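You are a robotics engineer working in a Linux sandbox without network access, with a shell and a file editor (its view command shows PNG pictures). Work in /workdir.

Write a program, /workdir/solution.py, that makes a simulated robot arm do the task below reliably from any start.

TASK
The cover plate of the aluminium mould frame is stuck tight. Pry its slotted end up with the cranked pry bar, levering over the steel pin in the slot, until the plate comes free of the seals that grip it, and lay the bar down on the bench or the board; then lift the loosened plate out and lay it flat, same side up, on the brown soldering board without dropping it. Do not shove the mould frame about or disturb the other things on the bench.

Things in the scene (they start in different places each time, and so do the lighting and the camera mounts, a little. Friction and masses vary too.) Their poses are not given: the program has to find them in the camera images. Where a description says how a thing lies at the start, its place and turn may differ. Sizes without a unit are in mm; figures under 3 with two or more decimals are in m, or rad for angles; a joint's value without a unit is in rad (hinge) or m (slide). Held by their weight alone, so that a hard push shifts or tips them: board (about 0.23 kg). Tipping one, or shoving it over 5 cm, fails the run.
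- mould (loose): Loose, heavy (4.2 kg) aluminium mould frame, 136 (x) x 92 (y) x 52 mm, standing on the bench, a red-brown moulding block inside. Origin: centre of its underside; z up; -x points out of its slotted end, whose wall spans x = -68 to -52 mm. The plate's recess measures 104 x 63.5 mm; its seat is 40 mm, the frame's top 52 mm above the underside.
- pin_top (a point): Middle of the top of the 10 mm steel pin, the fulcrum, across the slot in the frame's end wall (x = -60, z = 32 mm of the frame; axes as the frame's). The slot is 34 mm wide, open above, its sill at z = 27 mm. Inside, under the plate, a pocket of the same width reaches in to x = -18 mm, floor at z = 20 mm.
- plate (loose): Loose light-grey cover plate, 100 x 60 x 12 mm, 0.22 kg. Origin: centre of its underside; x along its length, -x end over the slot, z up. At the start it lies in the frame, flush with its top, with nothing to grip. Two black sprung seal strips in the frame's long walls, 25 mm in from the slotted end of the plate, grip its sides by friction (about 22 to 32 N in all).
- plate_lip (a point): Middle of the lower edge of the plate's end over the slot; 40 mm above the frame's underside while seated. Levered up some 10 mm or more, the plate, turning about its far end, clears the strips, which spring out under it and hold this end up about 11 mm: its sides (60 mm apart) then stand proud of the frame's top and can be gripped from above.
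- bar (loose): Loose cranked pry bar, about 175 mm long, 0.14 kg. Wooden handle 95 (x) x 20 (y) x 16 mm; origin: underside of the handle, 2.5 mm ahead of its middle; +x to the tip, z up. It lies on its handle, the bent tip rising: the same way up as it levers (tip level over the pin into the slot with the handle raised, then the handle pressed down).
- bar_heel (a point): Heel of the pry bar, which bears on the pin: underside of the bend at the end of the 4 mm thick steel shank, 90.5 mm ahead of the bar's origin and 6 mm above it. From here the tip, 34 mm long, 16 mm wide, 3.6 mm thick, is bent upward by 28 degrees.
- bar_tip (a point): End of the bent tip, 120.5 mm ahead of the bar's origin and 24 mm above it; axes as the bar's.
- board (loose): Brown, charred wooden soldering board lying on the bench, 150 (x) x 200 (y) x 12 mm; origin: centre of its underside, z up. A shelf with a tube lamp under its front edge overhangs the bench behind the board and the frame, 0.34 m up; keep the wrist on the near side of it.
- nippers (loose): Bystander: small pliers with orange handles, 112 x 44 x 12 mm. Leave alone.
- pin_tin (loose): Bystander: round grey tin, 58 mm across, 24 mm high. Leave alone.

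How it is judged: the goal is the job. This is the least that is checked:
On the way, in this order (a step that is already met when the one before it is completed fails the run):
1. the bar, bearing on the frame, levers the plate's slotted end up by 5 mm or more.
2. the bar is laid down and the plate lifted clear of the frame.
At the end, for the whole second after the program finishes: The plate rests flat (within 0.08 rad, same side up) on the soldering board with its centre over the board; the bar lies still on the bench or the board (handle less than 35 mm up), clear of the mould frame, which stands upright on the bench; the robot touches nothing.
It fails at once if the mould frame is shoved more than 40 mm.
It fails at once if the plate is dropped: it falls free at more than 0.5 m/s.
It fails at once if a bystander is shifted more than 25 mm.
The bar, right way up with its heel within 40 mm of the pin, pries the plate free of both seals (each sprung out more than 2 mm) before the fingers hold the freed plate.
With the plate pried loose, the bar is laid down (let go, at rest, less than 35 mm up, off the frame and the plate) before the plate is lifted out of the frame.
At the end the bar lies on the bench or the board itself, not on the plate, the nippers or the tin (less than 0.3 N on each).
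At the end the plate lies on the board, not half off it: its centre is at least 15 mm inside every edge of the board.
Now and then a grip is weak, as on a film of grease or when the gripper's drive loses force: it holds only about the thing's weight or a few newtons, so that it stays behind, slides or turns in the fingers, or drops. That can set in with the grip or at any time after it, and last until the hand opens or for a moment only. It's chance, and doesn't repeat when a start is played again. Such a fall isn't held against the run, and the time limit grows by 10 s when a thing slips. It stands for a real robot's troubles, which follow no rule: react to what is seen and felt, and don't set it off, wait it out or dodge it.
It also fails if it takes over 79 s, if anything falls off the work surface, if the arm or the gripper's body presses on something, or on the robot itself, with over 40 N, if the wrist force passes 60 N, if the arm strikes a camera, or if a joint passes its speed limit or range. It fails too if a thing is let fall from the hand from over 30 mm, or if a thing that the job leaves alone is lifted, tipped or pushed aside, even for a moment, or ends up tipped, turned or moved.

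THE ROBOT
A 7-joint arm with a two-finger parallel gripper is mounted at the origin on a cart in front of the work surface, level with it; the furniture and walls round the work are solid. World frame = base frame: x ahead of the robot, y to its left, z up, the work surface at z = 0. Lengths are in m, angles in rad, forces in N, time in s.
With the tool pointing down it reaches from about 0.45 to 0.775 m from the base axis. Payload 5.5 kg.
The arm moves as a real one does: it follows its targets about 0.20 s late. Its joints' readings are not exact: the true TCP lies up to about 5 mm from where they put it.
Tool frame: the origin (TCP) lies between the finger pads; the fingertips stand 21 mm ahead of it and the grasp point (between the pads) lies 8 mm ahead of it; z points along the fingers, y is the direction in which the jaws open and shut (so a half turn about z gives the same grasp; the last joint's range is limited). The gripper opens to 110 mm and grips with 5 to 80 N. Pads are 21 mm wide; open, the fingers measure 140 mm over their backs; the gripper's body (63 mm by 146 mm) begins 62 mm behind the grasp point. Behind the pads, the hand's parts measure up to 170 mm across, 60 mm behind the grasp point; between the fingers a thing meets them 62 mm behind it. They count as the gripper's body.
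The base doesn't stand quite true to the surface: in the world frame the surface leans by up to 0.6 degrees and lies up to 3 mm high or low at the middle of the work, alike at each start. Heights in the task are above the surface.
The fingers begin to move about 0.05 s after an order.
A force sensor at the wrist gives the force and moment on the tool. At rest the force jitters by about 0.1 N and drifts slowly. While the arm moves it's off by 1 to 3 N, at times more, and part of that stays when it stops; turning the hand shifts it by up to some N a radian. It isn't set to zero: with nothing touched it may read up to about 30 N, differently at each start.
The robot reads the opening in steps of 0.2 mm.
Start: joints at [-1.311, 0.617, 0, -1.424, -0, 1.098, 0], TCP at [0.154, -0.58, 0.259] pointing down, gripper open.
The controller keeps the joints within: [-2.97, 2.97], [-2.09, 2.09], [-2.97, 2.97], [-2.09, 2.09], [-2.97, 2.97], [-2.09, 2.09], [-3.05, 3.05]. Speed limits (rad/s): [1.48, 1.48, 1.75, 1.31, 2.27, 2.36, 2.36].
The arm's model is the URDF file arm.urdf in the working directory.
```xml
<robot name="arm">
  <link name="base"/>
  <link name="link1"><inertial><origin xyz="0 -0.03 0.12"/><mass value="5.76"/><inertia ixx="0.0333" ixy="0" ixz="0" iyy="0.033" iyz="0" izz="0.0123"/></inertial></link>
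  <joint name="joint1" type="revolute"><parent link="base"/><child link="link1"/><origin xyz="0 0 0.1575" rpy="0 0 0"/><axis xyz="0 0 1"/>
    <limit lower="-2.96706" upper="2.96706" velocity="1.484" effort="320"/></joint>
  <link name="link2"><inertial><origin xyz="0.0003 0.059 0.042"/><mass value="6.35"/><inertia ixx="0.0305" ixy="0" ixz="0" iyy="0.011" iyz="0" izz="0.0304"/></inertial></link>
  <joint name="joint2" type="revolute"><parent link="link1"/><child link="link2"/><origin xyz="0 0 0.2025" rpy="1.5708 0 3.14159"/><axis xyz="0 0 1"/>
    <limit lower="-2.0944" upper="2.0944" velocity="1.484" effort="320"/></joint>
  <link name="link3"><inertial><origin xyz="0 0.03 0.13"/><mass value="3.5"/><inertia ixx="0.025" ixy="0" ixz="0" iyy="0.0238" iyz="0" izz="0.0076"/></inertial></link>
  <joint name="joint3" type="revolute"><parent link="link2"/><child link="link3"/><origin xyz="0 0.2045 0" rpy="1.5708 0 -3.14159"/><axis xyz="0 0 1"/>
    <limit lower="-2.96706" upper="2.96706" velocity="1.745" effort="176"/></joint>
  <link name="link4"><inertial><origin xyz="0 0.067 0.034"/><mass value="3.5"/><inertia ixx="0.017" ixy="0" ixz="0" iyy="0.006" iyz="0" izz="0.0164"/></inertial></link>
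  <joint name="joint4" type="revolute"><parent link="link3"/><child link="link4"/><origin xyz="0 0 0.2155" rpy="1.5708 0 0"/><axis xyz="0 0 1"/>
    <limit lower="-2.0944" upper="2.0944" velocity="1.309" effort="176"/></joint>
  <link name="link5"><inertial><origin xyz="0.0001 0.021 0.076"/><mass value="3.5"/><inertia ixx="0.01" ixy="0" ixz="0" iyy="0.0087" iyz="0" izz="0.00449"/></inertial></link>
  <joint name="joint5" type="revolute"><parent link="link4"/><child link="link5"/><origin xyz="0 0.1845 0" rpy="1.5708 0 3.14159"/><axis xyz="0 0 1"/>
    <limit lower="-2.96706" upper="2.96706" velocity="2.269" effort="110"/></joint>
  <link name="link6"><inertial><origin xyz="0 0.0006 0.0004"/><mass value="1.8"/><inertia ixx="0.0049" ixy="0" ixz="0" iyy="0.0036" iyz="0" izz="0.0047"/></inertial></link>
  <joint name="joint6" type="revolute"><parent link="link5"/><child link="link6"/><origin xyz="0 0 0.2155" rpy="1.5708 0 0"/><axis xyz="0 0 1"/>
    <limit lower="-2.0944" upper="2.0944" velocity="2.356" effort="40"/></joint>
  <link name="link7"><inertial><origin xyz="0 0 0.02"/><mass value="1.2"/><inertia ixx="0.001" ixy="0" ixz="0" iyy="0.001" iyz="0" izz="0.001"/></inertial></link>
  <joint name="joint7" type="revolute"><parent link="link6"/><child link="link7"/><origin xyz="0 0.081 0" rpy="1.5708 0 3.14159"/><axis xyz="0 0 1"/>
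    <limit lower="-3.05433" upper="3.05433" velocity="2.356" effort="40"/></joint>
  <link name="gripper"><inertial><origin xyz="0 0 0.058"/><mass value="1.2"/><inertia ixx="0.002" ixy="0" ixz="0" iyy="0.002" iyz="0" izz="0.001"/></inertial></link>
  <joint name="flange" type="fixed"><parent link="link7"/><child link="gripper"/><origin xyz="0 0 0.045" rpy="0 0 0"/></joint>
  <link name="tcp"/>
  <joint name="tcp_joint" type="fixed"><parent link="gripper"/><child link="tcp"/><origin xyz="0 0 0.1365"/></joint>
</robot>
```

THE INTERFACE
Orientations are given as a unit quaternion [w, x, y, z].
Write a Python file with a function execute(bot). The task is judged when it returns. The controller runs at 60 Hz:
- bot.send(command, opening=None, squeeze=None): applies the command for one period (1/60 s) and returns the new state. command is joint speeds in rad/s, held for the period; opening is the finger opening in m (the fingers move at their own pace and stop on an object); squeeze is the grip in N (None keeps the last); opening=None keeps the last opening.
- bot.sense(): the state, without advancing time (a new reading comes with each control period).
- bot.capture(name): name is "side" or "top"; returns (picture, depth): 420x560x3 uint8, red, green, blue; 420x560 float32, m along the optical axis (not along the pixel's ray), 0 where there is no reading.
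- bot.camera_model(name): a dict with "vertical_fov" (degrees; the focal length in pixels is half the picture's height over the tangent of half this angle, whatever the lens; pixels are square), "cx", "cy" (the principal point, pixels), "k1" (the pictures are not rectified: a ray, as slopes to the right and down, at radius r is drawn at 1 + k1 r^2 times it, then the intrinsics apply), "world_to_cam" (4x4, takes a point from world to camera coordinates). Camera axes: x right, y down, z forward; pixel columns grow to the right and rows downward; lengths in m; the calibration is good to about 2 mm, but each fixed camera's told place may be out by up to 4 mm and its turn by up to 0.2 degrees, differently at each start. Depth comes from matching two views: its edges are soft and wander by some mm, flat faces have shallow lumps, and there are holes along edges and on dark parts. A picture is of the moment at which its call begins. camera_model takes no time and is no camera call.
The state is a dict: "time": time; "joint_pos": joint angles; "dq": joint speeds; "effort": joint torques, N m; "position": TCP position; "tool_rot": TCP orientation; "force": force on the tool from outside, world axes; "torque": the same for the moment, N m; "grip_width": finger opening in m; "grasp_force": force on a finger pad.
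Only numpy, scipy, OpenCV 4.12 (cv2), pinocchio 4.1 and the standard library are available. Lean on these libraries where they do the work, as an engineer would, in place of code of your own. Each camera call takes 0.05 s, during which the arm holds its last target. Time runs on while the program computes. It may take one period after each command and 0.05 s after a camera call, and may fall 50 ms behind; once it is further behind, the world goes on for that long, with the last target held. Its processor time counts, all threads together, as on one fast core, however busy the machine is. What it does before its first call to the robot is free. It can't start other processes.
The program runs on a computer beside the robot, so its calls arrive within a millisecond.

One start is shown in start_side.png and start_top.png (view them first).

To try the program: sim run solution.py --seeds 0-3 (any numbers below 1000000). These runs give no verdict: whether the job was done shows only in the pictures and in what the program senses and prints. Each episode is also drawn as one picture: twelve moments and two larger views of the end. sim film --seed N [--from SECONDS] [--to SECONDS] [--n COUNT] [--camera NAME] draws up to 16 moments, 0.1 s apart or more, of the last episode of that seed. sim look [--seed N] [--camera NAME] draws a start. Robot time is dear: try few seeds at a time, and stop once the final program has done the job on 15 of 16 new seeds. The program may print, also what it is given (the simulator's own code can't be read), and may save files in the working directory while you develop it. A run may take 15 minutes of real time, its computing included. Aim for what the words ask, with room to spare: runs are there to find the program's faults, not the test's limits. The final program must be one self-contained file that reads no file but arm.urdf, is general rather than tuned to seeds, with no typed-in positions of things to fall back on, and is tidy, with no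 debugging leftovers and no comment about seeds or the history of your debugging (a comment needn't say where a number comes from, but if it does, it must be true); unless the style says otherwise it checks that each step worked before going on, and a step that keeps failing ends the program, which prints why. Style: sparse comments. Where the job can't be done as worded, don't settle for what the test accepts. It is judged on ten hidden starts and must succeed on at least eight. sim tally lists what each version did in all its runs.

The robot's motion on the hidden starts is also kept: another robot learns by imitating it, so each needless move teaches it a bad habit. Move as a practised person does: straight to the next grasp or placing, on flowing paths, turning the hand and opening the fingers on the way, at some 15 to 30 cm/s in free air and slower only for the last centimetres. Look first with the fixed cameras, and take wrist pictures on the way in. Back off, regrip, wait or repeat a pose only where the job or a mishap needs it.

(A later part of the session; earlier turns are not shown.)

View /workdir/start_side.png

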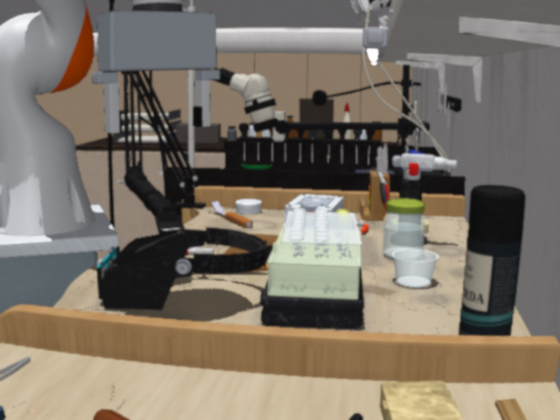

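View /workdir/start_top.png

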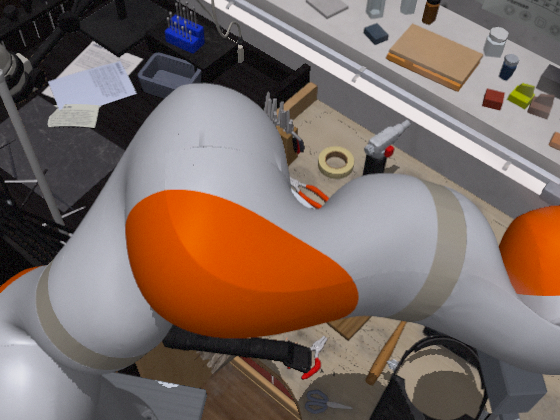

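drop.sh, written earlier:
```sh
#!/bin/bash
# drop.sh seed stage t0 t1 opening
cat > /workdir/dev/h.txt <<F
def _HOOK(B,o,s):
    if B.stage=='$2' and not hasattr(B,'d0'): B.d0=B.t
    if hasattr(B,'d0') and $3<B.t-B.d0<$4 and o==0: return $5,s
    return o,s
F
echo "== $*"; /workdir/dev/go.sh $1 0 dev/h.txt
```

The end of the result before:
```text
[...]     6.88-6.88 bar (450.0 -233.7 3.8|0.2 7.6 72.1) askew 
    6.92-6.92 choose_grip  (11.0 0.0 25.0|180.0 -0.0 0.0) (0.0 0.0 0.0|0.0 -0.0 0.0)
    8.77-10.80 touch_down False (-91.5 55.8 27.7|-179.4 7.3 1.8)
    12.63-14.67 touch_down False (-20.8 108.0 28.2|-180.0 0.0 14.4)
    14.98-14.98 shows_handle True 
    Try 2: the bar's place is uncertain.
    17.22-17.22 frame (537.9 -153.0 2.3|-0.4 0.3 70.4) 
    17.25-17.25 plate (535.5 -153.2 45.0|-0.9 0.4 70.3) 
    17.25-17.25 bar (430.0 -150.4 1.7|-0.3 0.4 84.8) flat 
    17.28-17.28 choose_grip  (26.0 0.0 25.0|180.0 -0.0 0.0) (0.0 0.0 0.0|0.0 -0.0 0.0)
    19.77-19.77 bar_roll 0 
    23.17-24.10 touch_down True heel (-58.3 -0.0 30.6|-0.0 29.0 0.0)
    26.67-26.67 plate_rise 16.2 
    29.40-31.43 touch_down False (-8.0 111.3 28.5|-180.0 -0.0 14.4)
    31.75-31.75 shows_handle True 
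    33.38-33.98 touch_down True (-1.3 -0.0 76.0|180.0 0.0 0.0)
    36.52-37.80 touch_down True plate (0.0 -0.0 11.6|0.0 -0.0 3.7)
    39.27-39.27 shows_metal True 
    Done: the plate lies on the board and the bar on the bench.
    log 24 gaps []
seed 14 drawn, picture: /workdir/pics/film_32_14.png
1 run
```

```bash
cd /workdir; PYTHONPATH=dev python3 - <<'E'
from ed import *
between("    def roll_over","    def insert_bar",'''    def roll_over(self, roll):
        """Set a bar that lies the wrong way up where there is room, and tip it a quarter turn with a fingertip."""
        arm = self.arm
        width, side = arm.state["grip_width"], np.sign(roll)
        sweep = complex(-width, 0.015) * np.exp((0.06 - 1j) * np.linspace(0, 1.1, 6))
        for offset in sorted(grid(*[np.arange(-3, 4) * 0.015] * 2), key=np.linalg.norm):
            bar = arm.target * self.grip.inverse() * shift(*offset)
            hand = bar * self.grip
            poses = [bar * shift(0, side * (p.real + (width + self.gape) / 2), p.imag - 0.004) * self.grip for p in sweep]
            tips = [apply(pose, fingertips(width, self.gape)) for pose in (hand, poses[-1])]
            room = self.clearance(np.vstack([*tips, apply(bar, BAR_POINTS * [1, 3, 0])]), 0.004)
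            if room > -0.006 and self.strain([hand, poses[-1]]) < 2:
                break
        else:
            raise Trouble("the bar lies the wrong way up with no room to turn it")
        if offset.any():
            arm.move([shift(z=0.01) * arm.target, shift(z=0.01) * hand, shift(z=0.0005) * hand], arm.pushed(15), speed=0.08)
        arm.fingers(self.gape)
        arm.move([shift(z=0.011) * hand, *poses], arm.pushed(6), speed=0.025)

''')
save()
import pickle
log=pickle.load(open(f'dev/r23.pkl','rb'))[0]
for c,s,st in log[::10]:
    if 3.7<s['time']<10:print(s['time'],st,round(s['position'][2]*1e3,1),round(s['grip_width']*1e3,1),round(s['grasp_force'],1),(s['force']-log[0][1]['force']).round(1))
E
dev/drop.sh 10 insert_bar 1.0 1.25 0.03
```

```text
3.8833 insert_bar 29.7 19.8 25.0 [ 0.5  0.1 -2. ]
4.05 insert_bar 38.6 19.8 25.0 [-0.  -0.3 -3.4]
4.2167 insert_bar 65.8 19.8 25.0 [-0.1  1.2 -3.7]
4.3833 insert_bar 101.1 19.8 25.0 [0.2 0.4 0.1]
4.55 insert_bar 121.9 19.8 25.0 [ 0.2 -0.7  0.6]
4.7167 insert_bar 131.1 19.8 25.0 [-0.4 -0.3 -0.6]
4.8833 insert_bar 134.9 19.8 25.0 [ 0.2  0.5 -1.1]
5.05 insert_bar 136.0 19.8 21.9 [ 0.5 -0.  -1. ]
5.2167 insert_bar 135.4 19.9 19.2 [ 0.7  1.  -1.5]
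5.3833 insert_bar 132.1 19.9 19.2 [ 0.7 -0.6  0.2]
5.55 insert_bar 120.9 19.9 19.2 [ 1.  -0.8 -0.9]
5.7167 insert_bar 107.7 19.9 19.2 [ 1.   0.2 -2.4]
5.9333 insert_bar 100.4 19.9 19.2 [ 0.8  1.1 -1.2]
6.1 insert_bar 98.8 19.9 19.2 [ 0.6  0.8 -1.2]
6.2667 insert_bar 98.0 19.9 19.2 [ 1.   0.9 -0.8]
6.4333 insert_bar 97.2 19.9 19.2 [ 0.9  0.6 -1. ]
6.6 insert_bar 96.4 19.9 19.2 [ 0.7  0.6 -1.7]
6.7667 insert_bar 95.3 19.9 19.2 [ 0.1  0.4 -1.8]
6.9333 insert_bar 94.0 19.9 19.2 [ 0.3  0.8 -1.6]
7.1 insert_bar 92.3 19.9 19.2 [ 0.9  0.3 -1.8]
7.2667 insert_bar 90.2 19.9 19.2 [ 0.3  0.4 -0.9]
7.4333 insert_bar 88.8 19.9 19.2 [ 0.5  0.3 -1.2]
7.6 insert_bar 88.4 19.9 19.2 [ 0.7  0.3 -1. ]
7.7667 insert_bar 88.3 19.9 19.2 [ 0.9  0.4 -1.2]
7.9333 insert_bar 88.0 19.9 19.2 [ 0.8  0.5 -1. ]
8.1 insert_bar 87.4 19.9 19.2 [ 0.4  0.3 -0.8]
8.2667 insert_bar 86.4 19.9 19.2 [ 0.7  0.6 -0.8]
8.4333 insert_bar 85.5 19.9 19.2 [ 1.2  0.7 -0.8]
8.6 insert_bar 84.5 19.9 19.2 [ 1.1  0.7 -1. ]
8.7667 insert_bar 83.5 19.9 19.2 [ 0.9  0.1 -0.9]
8.9333 insert_bar 82.5 19.8 19.2 [ 0.5  0.6 -1.1]
9.1 insert_bar 81.8 19.8 19.2 [ 1.   0.5 -1.2]
9.2667 insert_bar 82.6 19.8 19.2 [ 0.8  0.5 -1.7]
9.4333 insert_bar 85.0 19.8 19.2 [ 0.4  0.6 -1.5]
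9.6 insert_bar 88.1 19.8 19.2 [ 0.7  0.7 -0.7]
9.7667 insert_bar 91.3 19.8 19.2 [ 1.   0.7 -0.7]
9.9333 insert_bar 94.3 19.8 19.2 [ 1.1  0.5 -0.8]
== 10 insert_bar 1.0 1.25 0.03
seed 10: ran (26.61 s, 0.06 s of it while the program computed)
  peaks (forces smoothed over 0.04 s; joint_speed as a share of its limit): {'wrist_N': 45.05, 'joint_speed': 0.64}
  printed:
    1.67-1.67 frame (506.9 -158.1 1.6|-0.4 -0.2 27.4) 
    1.67-1.67 tins [446.8 -44.9   0.7] 
    1.70-1.70 bar (380.0 -213.3 1.0|-0.4 0.2 89.3) flat 
    1.73-1.73 choose_grip  (24.5 0.0 25.7|180.0 -4.0 0.0) (0.0 0.0 0.0|0.0 -0.0 0.0)
    Try 1: the bar slipped out of the fingers.
    7.02-7.02 frame (506.9 -158.1 1.6|-0.4 -0.2 27.4) 
    7.05-7.05 plate (506.9 -157.8 41.2|-0.3 0.3 -152.5) 
    7.05-7.05 bar (349.1 -248.6 0.9|-0.5 0.1 71.2) flat 
    7.08-7.08 choose_grip  (24.5 0.0 25.7|180.0 -4.0 0.0) (0.0 0.0 0.0|0.0 -0.0 0.0)
    9.42-9.42 bar_roll 1570.8 
    Try 2: the bar lies the wrong way up with no room to turn it.
    9.42-9.62 touch_down True (-162.6 9.8 25.4|-180.0 -4.0 43.8)
    12.00-12.00 frame (506.9 -158.1 1.6|-0.4 -0.2 27.5) 
    12.03-12.03 plate (507.4 -157.7 40.4|-0.2 0.2 -152.6) 
    12.03-12.03 bar (350.0 -251.7 0.9|-0.5 0.1 70.5) flat 
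    12.07-12.07 choose_grip  (24.5 0.0 25.7|180.0 -4.0 0.0) (0.0 0.0 0.0|0.0 -0.0 0.0)
    14.40-14.40 bar_roll 1570.8 
    Try 3: the bar lies the wrong way up with no room to turn it.
    14.40-14.98 touch_down True (-163.2 6.8 23.2|-180.0 -4.0 43.1)
    17.37-17.37 frame (506.9 -158.1 1.6|-0.4 -0.2 27.4) 
    17.40-17.40 plate (506.9 -157.7 41.1|-0.3 0.3 -152.5) 
    17.40-17.40 bar (351.2 -250.4 0.9|-0.5 0.1 69.3) flat 
    17.43-17.43 choose_grip  (24.5 0.0 25.7|180.0 -4.0 0.0) (0.0 0.0 0.0|0.0 -0.0 0.0)
    19.77-19.77 bar_roll 1570.8 
    Try 4: the bar lies the wrong way up with no room to turn it.
    19.77-19.98 touch_down True (-162.1 7.0 26.2|-180.0 -4.0 41.9)
    22.35-22.35 frame (506.9 -158.1 1.6|-0.4 -0.2 27.5) 
    22.38-22.38 plate (507.9 -157.5 39.8|-0.1 0.5 -152.5) 
    22.38-22.38 bar (351.5 -250.5 0.9|-0.5 0.1 68.6) flat 
    22.42-22.42 choose_grip  (24.5 0.0 25.7|180.0 -4.0 0.0) (0.0 0.0 0.0|0.0 -0.0 0.0)
    24.73-24.73 bar_roll 1570.8 
    Try 5: the bar lies the wrong way up with no room to turn it.
    24.73-24.95 touch_down True (-161.2 6.6 26.0|-180.0 -4.0 41.2)
    Giving up after 5 tries.
    log 25 gaps []
seed 10 drawn, picture: /workdir/pics/film_33_10.png
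1 run
```

```bash
cd /workdir; PYTHONPATH=dev python3 - <<'E'
from ed import *
rep("SQUEEZE = 25","SQUEEZE = 22")
rep("np.clip(3 - (arm.forces[-1][2] - self.hanging), 0, 3)","np.clip(2.7 - self.support(), 0, 3)")
rep("lambda: arm.forces[-1][2] - self.hanging > 15 or","lambda: self.support() > 15 or")
rep('''    def find_shelf''','''    def support(self):
        """The upward force on the held thing."""
        return self.arm.forces[-1][2] - self.hanging

    def close_on(self, name, weight):
        arm = self.arm
        self.hanging = arm.force[2] - weight
        for _ in range(2):
            arm.fingers(0.0)
            if not self.lost() and arm.state["grasp_force"] > SQUEEZE / 2:
                return
            arm.fingers(self.gape)
        raise Trouble(f"the fingers got no firm hold on the {name}")

    def find_shelf''')
rep("return not self.arm.holds(self.span)",'return abs(self.arm.state["grip_width"] - self.span) > 0.006')
between("\n    def holds(self","\n\ndef fingertips","")
between("        self.hanging = arm.force[2] - BAR_WEIGHT","        if not unsure:",'        self.close_on("bar", BAR_WEIGHT)\n')
between("        if not arm.grasp(self.span):","        self.grip = plate.actInv",'        self.close_on("plate", PLATE_WEIGHT)\n')
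rep("PLATE_THICK = 0.012\n","PLATE_THICK = 0.012\nPLATE_WEIGHT = 2.2\n")
rep("read while the bar touches nothing","read while that thing touches nothing")
between("        if self.arm.opening == 0:","    def work",'''        arm = self.arm
        if arm.opening == 0:
            if not self.lost():
                drop = np.clip(self.clearance(apply(arm.target, fingertips(self.span, self.gape))) - 0.003, 0.0001, 0.1)
                with suppress(Trouble):
                    arm.move([shift(z=-drop) * arm.target], lambda: self.support() > 3.5 or self.lost(), speed=0.009)
            arm.fingers(self.gape)

''')
between("        bar = arm.pose * self.grip.inverse()\n        if wary","        arm.move([mouth, before]",'''        if wary and not self.bar_in_hand():
            fault = "the bar shifted in the fingers"
        elif arm.move([under, self.in_slot(1, -0.0015, 0.002) * self.grip], arm.pushed(8), speed=0.03):
            fault = "the bar's tip did not go under the plate"
        elif arm.touch_down(0.007, 0.006, 1.0):
            self.hanging = np.median(arm.forces[-25:-8], 0)[2]
            return
        else:
            fault = "the bar gave way instead of bearing on the pin"
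            pivot = shift(self.grip.translation[0], 0, 0.01)
            self.grip = pivot * turn("y", 3.5 * DEG) * pivot.inverse() * self.grip
            if self.bar_in_hand():
                arm.move([self.rocked(arm.target, 19 * DEG)], arm.pushed(8), spin=0.28)
                arm.fingers(self.gape)  # the bar stays wedged in the slot
                raise Trouble(fault)
''')
rep('''    def insert_bar''','''    def bar_in_hand(self):
        bar = self.arm.pose * self.grip.inverse()
        return self.look().shows_handle(bar)

    def insert_bar''')
rep("            arm.fingers(self.gape)  # the bar stays wedged in the slot\n            raise Trouble(\"the lev","            arm.fingers(self.gape)\n            raise Trouble(\"the lev")
between("        for offset in sorted(grid(","        else:\n            raise Trouble(\"the bar lies the wrong",'''        for offset in sorted(grid(*[np.arange(-4, 5) * 0.012] * 2), key=np.linalg.norm):
            bar = self.bar_home * shift(*offset)
            hand = bar * self.grip
            poses = [bar * shift(0, side * (p.real + (width + self.gape) / 2), p.imag - 0.004) * self.grip for p in sweep]
            swept = [apply(pose, fingertips(width, self.gape)) for pose in (hand, poses[-1])]
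            swept += [apply(bar * shift(y=y), BAR_POINTS * [1, 1, 0]) for y in (-0.01 * side, 0.02 * side)]
            if self.clearance(np.vstack(swept), 0.003) > -0.006 and self.strain([hand, poses[-1]]) < 4:
                break
''')
rep('''        if offset.any():
            arm.move([shift(z=0.01) * arm.target, shift(z=0.01) * hand, shift(z=0.0005) * hand], arm.pushed(15), speed=0.08)
        arm.fingers(self.gape)
''','''        self.set_down(shift(z=0.02) * arm.target, bar, sure=True)
''')
between("    def lay_bar(self","    def choose_plate_grasp",'''    def set_down(self, start, place, sure):
        """Carry the bar by way of `start` to its place. If it may have slid in the fingers, feel for the bench."""
        arm = self.arm
        hover = 0.0008 if sure else 0.012
        goal = shift(z=hover) * place * self.grip
        route = [start, *self.arc(start, goal), shift(z=0.02) * goal, goal]
        if arm.move(route, lambda: self.support() > 15 or self.lost()):
            raise Trouble("the bar slipped on its way to the bench")
        if not sure:
            arm.touch_down(hover, 0.008, 7)
        arm.fingers(self.gape)

    def lay_bar(self, start, sure):
        self.set_down(start, self.bar_home * self.cant, sure)
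        view = self.look(register=True)
        self.bar_laid = view.shows_handle(self.bar_home) or view.shows_metal(apply(self.bar_home, BLADE_FACE))

''')
rep('''raise Trouble("the bar's place is uncertain")''','''raise Trouble("the bar needs a fresh look")''')
rep("TRIES = 5","TRIES = 6")
save()
E
dev/drop.sh 10 insert_bar 1.0 1.25 0.03; dev/drop.sh 15 insert_bar 1.1 1.35 0.03
```

```text
== 10 insert_bar 1.0 1.25 0.03
seed 10: ran (30.99 s, 0.07 s of it while the program computed)
  peaks (forces smoothed over 0.04 s; joint_speed as a share of its limit): {'wrist_N': 3.25, 'joint_speed': 0.64}
  printed:
    1.67-1.67 frame (506.9 -158.1 1.6|-0.4 -0.2 27.4) 
    1.67-1.67 tins [446.8 -44.9   0.7] 
    1.70-1.70 bar (380.0 -213.3 1.0|-0.4 0.2 89.3) flat 
    1.73-1.73 choose_grip  (24.5 0.0 25.7|180.0 -4.0 0.0) (0.0 0.0 0.0|0.0 -0.0 0.0)
    Try 1: the bar slipped out of the fingers.
    7.02-7.02 frame (506.9 -158.1 1.6|-0.4 -0.2 27.4) 
    7.05-7.05 plate (506.9 -157.8 41.2|-0.3 0.3 -152.5) 
    7.05-7.05 bar (348.7 -249.0 0.9|-0.5 0.1 71.5) flat 
    7.08-7.08 choose_grip  (24.5 0.0 25.7|180.0 -4.0 0.0) (0.0 0.0 0.0|0.0 -0.0 0.0)
    9.42-9.42 bar_roll 1570.8 
    Try 2: the bar lies the wrong way up with no room to turn it.
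    12.13-12.13 frame (506.9 -158.1 1.6|-0.4 -0.2 27.4) 
    12.17-12.17 plate (506.5 -157.8 41.6|-0.3 0.2 -152.5) 
    12.17-12.17 bar (351.2 -246.7 0.9|-0.5 0.1 70.6) flat 
    12.20-12.20 choose_grip  (24.5 0.0 25.7|180.0 -4.0 0.0) (0.0 0.0 0.0|0.0 -0.0 0.0)
    14.53-14.53 bar_roll 1570.8 
    Try 3: the bar lies the wrong way up with no room to turn it.
    17.05-17.05 frame (506.9 -158.1 1.6|-0.4 -0.2 27.4) 
    17.08-17.08 plate (506.6 -157.8 41.6|-0.1 0.2 -152.6) 
    17.08-17.08 bar (350.8 -250.4 0.9|-0.5 0.1 69.5) flat 
    17.12-17.12 choose_grip  (24.5 0.0 25.7|180.0 -4.0 0.0) (0.0 0.0 0.0|0.0 -0.0 0.0)
    19.45-19.45 bar_roll 1570.8 
    Try 4: the bar lies the wrong way up with no room to turn it.
    21.97-21.97 frame (506.9 -158.1 1.6|-0.4 -0.2 27.5) 
    22.00-22.00 plate (507.4 -157.7 40.5|-0.2 0.2 -152.5) 
    22.00-22.00 bar (350.8 -251.7 0.9|-0.5 0.1 68.9) flat 
    22.03-22.03 choose_grip  (24.5 0.0 25.7|180.0 -4.0 0.0) (0.0 0.0 0.0|0.0 -0.0 0.0)
    24.35-24.35 bar_roll 1570.8 
    Try 5: the bar lies the wrong way up with no room to turn it.
    26.82-26.82 frame (506.9 -158.1 1.6|-0.4 -0.2 27.4) 
    26.85-26.85 plate (508.2 -157.5 39.3|-0.1 0.4 -152.5) 
    26.85-26.85 bar (352.4 -248.1 0.9|-0.5 0.1 68.3) flat 
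    26.88-26.88 choose_grip  (24.5 0.0 25.7|180.0 -4.0 0.0) (0.0 0.0 0.0|0.0 -0.0 0.0)
    29.22-29.22 bar_roll 1570.8 
    Try 6: the bar lies the wrong way up with no room to turn it.
    Giving up after 6 tries.
    log 26 gaps []
seed 10 drawn, picture: /workdir/pics/film_34_10.png
1 run
== 15 insert_bar 1.1 1.35 0.03
seed 15: ran (41.68 s, 0.07 s of it while the program computed)
  peaks (forces smoothed over 0.04 s; joint_speed as a share of its limit): {'wrist_N': 12.76, 'joint_speed': 0.64}
  printed:
    1.67-1.67 frame (557.1 -165.1 5.0|-0.5 -0.1 31.8) 
    1.67-1.67 tins [443.1 -34.8   3.5] 
    1.70-1.70 bar (421.0 -159.3 4.1|-0.2 0.4 111.5) flat 
    1.73-1.73 choose_grip  (20.2 0.0 27.1|180.0 -16.0 0.0) (0.0 0.0 0.0|0.0 -0.0 0.0)
    Try 1: the bar slipped out of the fingers.
    7.13-7.13 frame (557.1 -165.1 5.0|-0.5 -0.1 31.9) 
    7.17-7.17 plate (559.9 -164.3 41.2|0.5 0.3 -148.2) 
    7.17-7.17 bar (419.8 -231.4 8.6|0.3 6.5 82.6) askew 
    7.20-7.20 choose_grip  (26.0 0.0 25.0|180.0 -0.0 0.0) (0.0 0.0 0.0|0.0 -0.0 0.0)
    9.10-11.13 touch_down False (-133.2 38.2 27.5|-179.3 6.2 50.7)
    12.80-14.45 touch_down False (-107.8 102.4 26.9|-180.0 -0.0 79.6)
    14.77-14.77 shows_handle True 
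    Try 2: there is no way to grip the plate.
    17.02-17.02 frame (557.1 -165.1 5.0|-0.5 -0.1 31.9) 
    17.05-17.05 plate (559.4 -164.4 41.9|0.5 0.2 -148.2) 
    17.05-17.05 bar (422.0 -159.7 4.1|-0.2 0.4 110.5) flat 
    17.08-17.08 choose_grip  (20.2 0.0 27.1|180.0 -16.0 0.0) (0.0 0.0 0.0|0.0 -0.0 0.0)
    19.53-19.53 bar_roll 0 
    23.37-24.02 touch_down True heel (-58.3 0.0 32.2|-0.0 29.0 0.0)
    26.58-26.58 plate_rise  
    29.67-31.32 touch_down False (-108.9 96.8 29.4|-180.0 -16.0 79.6)
    31.63-31.63 shows_handle False 
    31.63-31.63 shows_metal True 
    33.93-34.98 touch_down True (-1.3 0.0 73.8|-180.0 0.0 -0.0)
    37.53-38.80 touch_down True plate (0.0 -0.0 11.7|0.0 -0.0 -45.2)
    40.27-40.27 shows_metal True 
    Done: the plate lies on the board and the bar on the bench.
    log 27 gaps []
seed 15 drawn, picture: /workdir/pics/film_35_15.png
1 run
```

```bash
cd /workdir; PYTHONPATH=dev python3 - <<'E'
from ed import *
between("            seat = self.frame.actInv(seen)","            else:\n                plate, propped",'''            seat = self.frame.actInv(seen)
            tilt, lowest = abs(pitch(seat)), apply(seat, grid((-0.05, 0.05), [0], [0]))[:, 2].min()
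            if np.hypot(*seat.translation[:2]) < 0.008 and lowest < FRAME_TOP - PLATE_THICK / 2:
                self.plate_free = tilt > (4.5 if self.plate_free else 5.7) * DEG
''')
save()
E
cat > dev/a16.py <<'E'
exec(open('dev/mc.py').read().split("class V")[0])
j=Job(B());j.bench=shift(z=.001);j.frame=shift(.5069,-.1581,.0016)*turn('z',27.4*DEG);j.board=shift(.4303,-.3774,.002)*turn('z',61.4*DEG);j.arm.q=j.arm.ik(LOOKOUT,j.arm.q)
ev=pickle.load(open('dev/r26.pkl','rb'))[2];j.arm.offset=ev[-1][4];print(j.arm.offset)
home=shift(.38,-.2133,.001)*turn('z',89.3*DEG);j.grip=shift(.0245,0,.0257)*turn('y',-4*DEG)*DOWN;width=.016;side=1;self=j
sweep = complex(-width, 0.015) * np.exp((0.06 - 1j) * np.linspace(0, 1.1, 6))
for x in np.arange(-4,5)*.012:
  o=[]
  for y in np.arange(-4,5)*.012:
    bar=home*shift(x,y);hand=bar*j.grip
    poses = [bar * shift(0, side * (p.real + (width + self.gape) / 2), p.imag - 0.004) * self.grip for p in sweep]
    swept = [apply(pose, fingertips(width, self.gape)) for pose in (hand, poses[-1])]
    swept += [apply(bar * shift(y=y), BAR_POINTS * [1, 1, 0]) for y in (-0.01 * side, 0.02 * side)]
    o.append('%4.0f/%4.1f'%(1e3*self.clearance(np.vstack(swept), 0.003),self.strain([hand, poses[-1]])))
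  print(*o)
E
python3 dev/a16.py
```

```text
[-0.001 -0.002 -0.002]
 -53/ 0.0  -53/ 0.0  -13/ 0.0  -13/ 0.0  -13/ 0.1  -13/ 0.3  -13/ inf  -13/ inf  -13/ inf
 -53/ 0.0  -53/ 0.0  -13/ 0.0  -13/ 0.0  -13/ 0.2  -13/ 0.6  -13/ inf  -13/ inf    0/ inf
 -53/ 0.0  -53/ 0.0  -53/ 0.0  -13/ 0.1  -13/ 0.4  -13/ inf  -13/ inf  -13/ inf    0/ inf
 -53/ 0.0  -53/ 0.0  -13/ 0.1  -13/ 0.3  -13/ inf  -13/ inf  -13/ inf    0/ inf    0/ inf
 -53/ 0.0  -53/ 0.0  -47/ 0.2  -13/ 0.5  -13/ inf    0/ inf  -13/ inf    0/ inf    0/ inf
 -53/ 0.0  -53/ 0.1  -53/ 0.3    0/ inf    0/ inf    0/ inf    0/ inf    0/ inf    0/ inf
 -53/ 0.0  -53/ 0.2  -49/ 0.5  -47/ inf    0/ inf    0/ inf    0/ inf    0/ inf    0/ inf
 -53/ 0.1  -53/ 0.3  -49/ inf    0/ inf    0/ inf    0/ inf    0/ inf    0/ inf    0/ inf
 -53/ 0.1  -53/ 0.5  -49/ inf  -49/ inf    0/ inf    0/ inf    0/ inf    0/ inf    0/ inf
```

```bash
cd /workdir; PYTHONPATH=dev python3 - <<'E'
from ed import *
rep('''        for offset in sorted(grid(*[np.arange(-4, 5) * 0.012] * 2), key=np.linalg.norm):
            bar = self.bar_home * shift(*offset)
''','''        for x, y, yaw in sorted(grid(*[np.arange(-4, 5)] * 3), key=np.linalg.norm):
            bar = self.bar_home * shift(0.014 * x, 0.014 * y) * turn("z", 0.15 * yaw)
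''')
save()
E
dev/drop.sh 10 insert_bar 1.0 1.25 0.03; python3 dev/show.py 28:7 28:16 28:99
```

View /workdir/dev/o.png

```text
== 10 insert_bar 1.0 1.25 0.03
seed 10: ran (48.01 s, 0.11 s of it while the program computed)
  peaks (forces smoothed over 0.04 s; joint_speed as a share of its limit): {'wrist_N': 3.25, 'joint_speed': 0.64}
  printed:
    1.67-1.67 frame (506.9 -158.1 1.6|-0.4 -0.2 27.4) 
    1.67-1.67 tins [446.8 -44.9   0.7] 
    1.70-1.70 bar (380.0 -213.3 1.0|-0.4 0.2 89.3) flat 
    1.73-1.73 choose_grip  (24.5 0.0 25.7|180.0 -4.0 0.0) (0.0 0.0 0.0|0.0 -0.0 0.0)
    Try 1: the bar slipped out of the fingers.
    7.02-7.02 frame (506.9 -158.1 1.6|-0.4 -0.2 27.4) 
    7.05-7.05 plate (506.9 -157.8 41.2|-0.3 0.3 -152.5) 
    7.05-7.05 bar (348.7 -249.0 0.9|-0.5 0.1 71.5) flat 
    7.08-7.08 choose_grip  (24.5 0.0 25.7|180.0 -4.0 0.0) (0.0 0.0 0.0|0.0 -0.0 0.0)
    9.42-9.42 bar_roll 1570.8 
    Try 2: the bar had fallen the wrong way up.
    15.28-15.28 frame (506.9 -158.1 1.6|-0.4 -0.2 27.5) 
    15.32-15.32 plate (506.2 -158.0 42.2|-0.1 0.3 -152.5) 
    15.32-15.32 bar (388.5 -214.8 1.0|-0.4 0.2 78.5) flat 
    15.35-15.35 choose_grip  (26.0 0.0 25.0|180.0 -0.0 0.0) (0.0 0.0 0.0|0.0 -0.0 0.0)
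    17.72-17.72 bar_roll -1570.8 
    Try 3: the bar had fallen the wrong way up.
    23.47-23.47 frame (506.9 -158.1 1.6|-0.4 -0.2 27.4) 
    23.50-23.50 plate (507.0 -157.7 41.0|-0.3 0.2 -152.6) 
    23.50-23.50 bar (380.3 -211.8 1.0|-0.4 0.2 88.4) flat 
    23.53-23.53 choose_grip  (24.5 0.0 25.7|180.0 -4.0 0.0) (0.0 0.0 0.0|0.0 -0.0 0.0)
    25.92-25.92 bar_roll 1570.8 
    Try 4: the bar had fallen the wrong way up.
    31.67-31.67 frame (506.9 -158.1 1.6|-0.4 -0.2 27.4) 
    31.70-31.70 plate (507.2 -157.7 40.7|-0.3 0.1 -152.5) 
    31.70-31.70 bar (389.7 -213.2 1.0|-0.4 0.2 78.9) flat 
    31.73-31.73 choose_grip  (26.0 0.0 25.0|180.0 -0.0 0.0) (0.0 0.0 0.0|0.0 -0.0 0.0)
    34.10-34.10 bar_roll 1570.8 
    Try 5: the bar had fallen the wrong way up.
    40.20-40.20 frame (506.9 -158.1 1.6|-0.4 -0.2 27.4) 
    40.23-40.23 plate (506.6 -157.8 41.5|-0.1 0.1 -152.6) 
    40.23-40.23 bar (403.4 -212.6 1.1|-0.3 0.4 114.0) flat 
    40.27-40.27 choose_grip  (24.5 0.0 25.7|180.0 -4.0 0.0) (0.0 0.0 0.0|0.0 -0.0 0.0)
    42.62-42.62 bar_roll 1570.8 
    Try 6: the bar had fallen the wrong way up.
    Giving up after 6 tries.
    log 28 gaps []
seed 10 drawn, picture: /workdir/pics/film_36_10.png
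1 run
```

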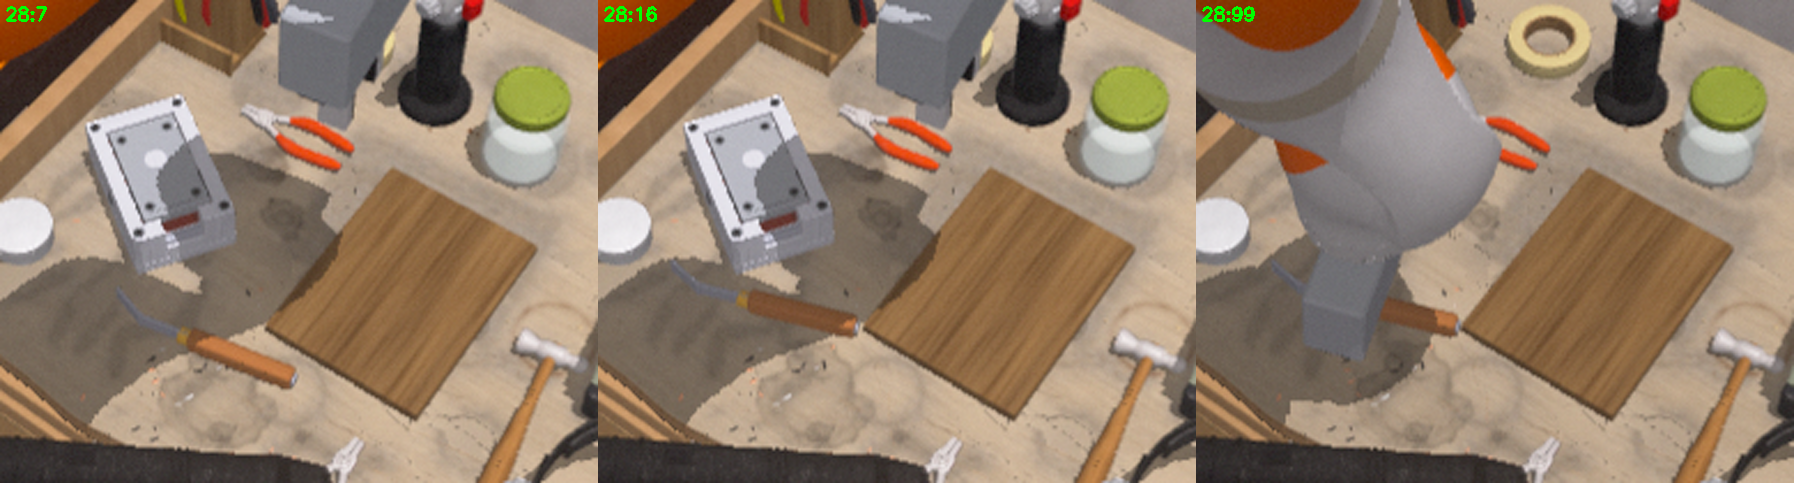

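```bash
cd /workdir; PYTHONPATH=dev python3 - <<'E'
from ed import *
rep("        sweep = complex(-width, 0.015) * np.exp((0.06 - 1j) * np.linspace(0, 1.1, 6))\n",'''        edge = width / 2 - 0.002
        sweep = edge + complex(-width / 2 - edge, 0.012) * np.exp((0.03 - 1j) * np.linspace(0, 1.15, 6))
        sweep += complex(self.gape / 2, -apply(self.grip, fingertips(0, 0))[:, 2].min())
''')
rep("side * (p.real + (width + self.gape) / 2), p.imag - 0.004)","side * p.real, p.imag)")
rep("[shift(z=0.011) * hand, *poses]","[shift(z=sweep[0].imag - 0.002) * hand, *poses]")
rep('''        def greyness(roll):''','''        grey = cv2.dilate(self.grey, np.ones((5, 5)))

        def greyness(roll):''')
rep("sample(self.grey, self.camera.project(apply(rolled, BLADE_FACE[10::3])))","sample(grey, self.camera.project(apply(rolled, BLADE_FACE[13::3])))")
save()
E
dev/drop.sh 10 insert_bar 1.0 1.25 0.03; python3 dev/show.py 29:7 29:16 29:99
```

View /workdir/dev/o.png

```text
== 10 insert_bar 1.0 1.25 0.03
seed 10: ran (30.56 s, 0.06 s of it while the program computed)
  peaks (forces smoothed over 0.04 s; joint_speed as a share of its limit): {'wrist_N': 13.08, 'joint_speed': 0.64}
  printed:
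    1.67-1.67 frame (506.9 -158.1 1.6|-0.4 -0.2 27.4) 
    1.67-1.67 tins [446.8 -44.9   0.7] 
    1.70-1.70 bar (380.0 -213.3 1.0|-0.4 0.2 89.3) flat 
    1.73-1.73 choose_grip  (24.5 0.0 25.7|180.0 -4.0 0.0) (0.0 0.0 0.0|0.0 -0.0 0.0)
    Try 1: the bar slipped out of the fingers.
    6.58-6.58 frame (506.9 -158.1 1.6|-0.4 -0.2 27.4) 
    6.62-6.62 plate (507.2 -157.6 40.7|-0.4 0.3 -152.5) 
    6.62-6.62 bar (382.9 -213.3 1.0|-0.4 0.2 88.7) flat 
    6.65-6.65 choose_grip  (24.5 0.0 25.7|180.0 -4.0 0.0) (0.0 0.0 0.0|0.0 -0.0 0.0)
    9.02-9.02 bar_roll 0 
    12.73-13.52 touch_down True heel (-58.3 0.0 31.4|-0.0 29.0 0.0)
    16.08-16.08 plate_rise  
    18.92-20.57 touch_down False (-125.9 32.3 28.1|-180.0 -4.0 61.9)
    20.88-20.88 shows_handle True 
    22.97-23.93 touch_down True (-1.4 0.0 74.2|180.0 0.0 -0.0)
    26.57-27.68 touch_down True plate (0.0 -0.0 12.4|0.0 -0.0 -34.0)
    29.15-29.15 shows_metal True 
    Done: the plate lies on the board and the bar on the bench.
    log 29 gaps []
seed 10 drawn, picture: /workdir/pics/film_37_10.png
1 run
```

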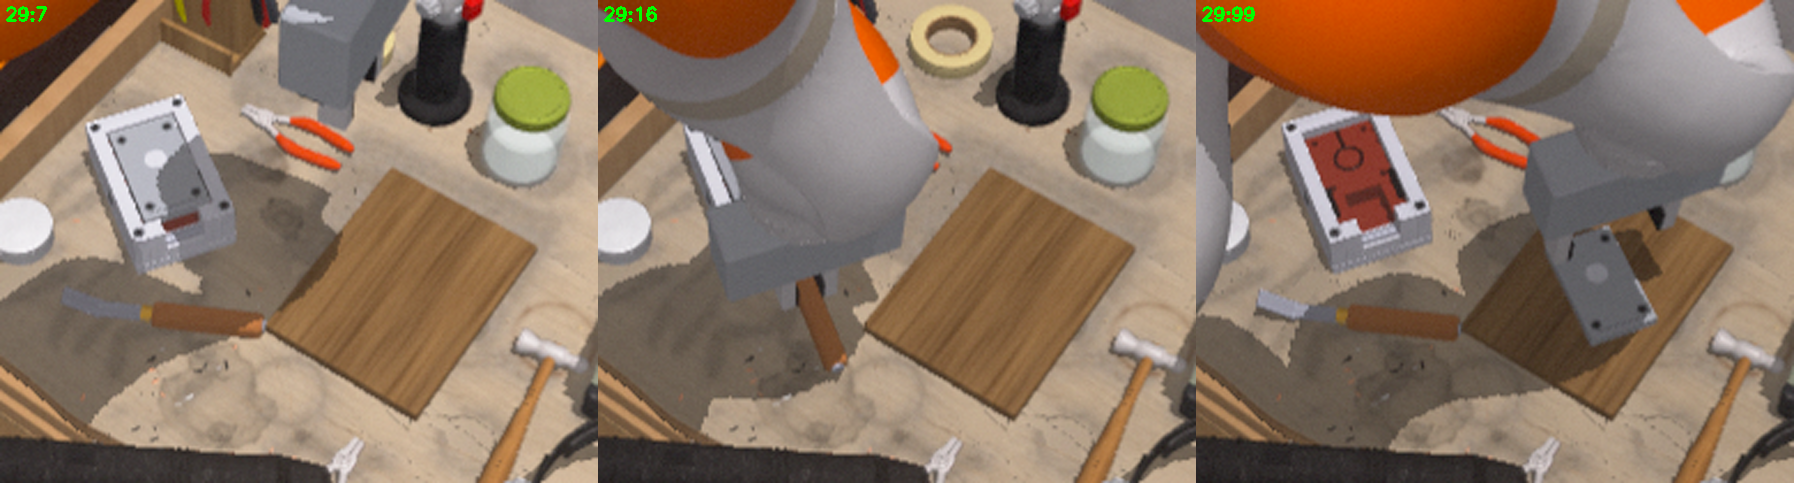

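```bash
cd /workdir; dev/drop.sh 10 insert_bar 1.0 1.25 0.03
```

```text
== 10 insert_bar 1.0 1.25 0.03
seed 10: ran (43.47 s, 0.13 s of it while the program computed)
  peaks (forces smoothed over 0.04 s; joint_speed as a share of its limit): {'wrist_N': 4.86, 'joint_speed': 0.64}
  printed:
    1.67-1.67 frame (506.9 -158.1 1.6|-0.4 -0.2 27.4) 
    1.67-1.67 tins [446.8 -44.9   0.7] 
    1.70-1.70 bar (380.0 -213.3 1.0|-0.4 0.2 89.3) flat 
    1.73-1.73 choose_grip  (24.5 0.0 25.7|180.0 -4.0 0.0) (0.0 0.0 0.0|0.0 -0.0 0.0)
    Try 1: the bar slipped out of the fingers.
    7.02-7.02 frame (506.9 -158.1 1.6|-0.4 -0.2 27.4) 
    7.05-7.05 plate (506.9 -157.8 41.2|-0.3 0.3 -152.5) 
    7.05-7.05 bar (348.7 -249.0 0.9|-0.5 0.1 71.5) flat 
    7.08-7.08 choose_grip  (24.5 0.0 25.7|180.0 -4.0 0.0) (0.0 0.0 0.0|0.0 -0.0 0.0)
    9.42-9.42 bar_roll 1570.8 
    Try 2: the bar had fallen the wrong way up.
    15.05-15.05 frame (506.9 -158.1 1.6|-0.4 -0.2 27.4) 
    15.08-15.08 plate (507.1 -157.7 40.8|-0.5 0.3 -152.5) 
    15.08-15.08 bar (376.5 -210.7 0.9|-0.4 0.2 80.2) flat 
    15.12-15.12 choose_grip  (24.5 0.0 25.7|180.0 -4.0 0.0) (0.0 0.0 0.0|0.0 -0.0 0.0)
    17.50-17.50 bar_roll 1570.8 
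    Try 3: the bar had fallen the wrong way up.
    22.97-22.97 frame (506.9 -158.1 1.6|-0.4 -0.2 27.4) 
    23.00-23.00 plate (507.0 -157.7 41.0|-0.3 0.2 -152.5) 
    23.00-23.00 bar (375.5 -211.2 0.9|-0.4 0.2 79.8) flat 
    23.03-23.03 choose_grip  (24.5 0.0 25.7|180.0 -4.0 0.0) (0.0 0.0 0.0|0.0 -0.0 0.0)
    25.42-25.42 bar_roll 1570.8 
    Try 4: the bar had fallen the wrong way up.
    30.88-30.88 frame (506.9 -158.1 1.6|-0.4 -0.2 27.4) 
    30.92-30.92 plate (507.5 -157.6 40.4|-0.2 0.4 -152.5) 
    30.92-30.92 bar (375.5 -211.4 0.9|-0.4 0.2 80.1) flat 
    30.95-30.95 choose_grip  (24.5 0.0 25.7|180.0 -4.0 0.0) (0.0 0.0 0.0|0.0 -0.0 0.0)
    33.33-33.33 bar_roll 1570.8 
    Try 5: the bar had fallen the wrong way up.
    38.80-38.80 frame (506.9 -158.1 1.6|-0.4 -0.2 27.5) 
    38.83-38.83 plate (507.8 -157.6 39.9|-0.0 0.3 -152.6) 
    38.83-38.83 bar (375.8 -210.8 0.9|-0.4 0.2 79.8) flat 
    38.87-38.87 choose_grip  (24.5 0.0 25.7|180.0 -4.0 0.0) (0.0 0.0 0.0|0.0 -0.0 0.0)
    41.25-41.25 bar_roll 1570.8 
    Try 6: the bar slipped on its way to the bench.
    Giving up after 6 tries.
    log 30 gaps []
seed 10 drawn, picture: /workdir/pics/film_38_10.png
1 run
```

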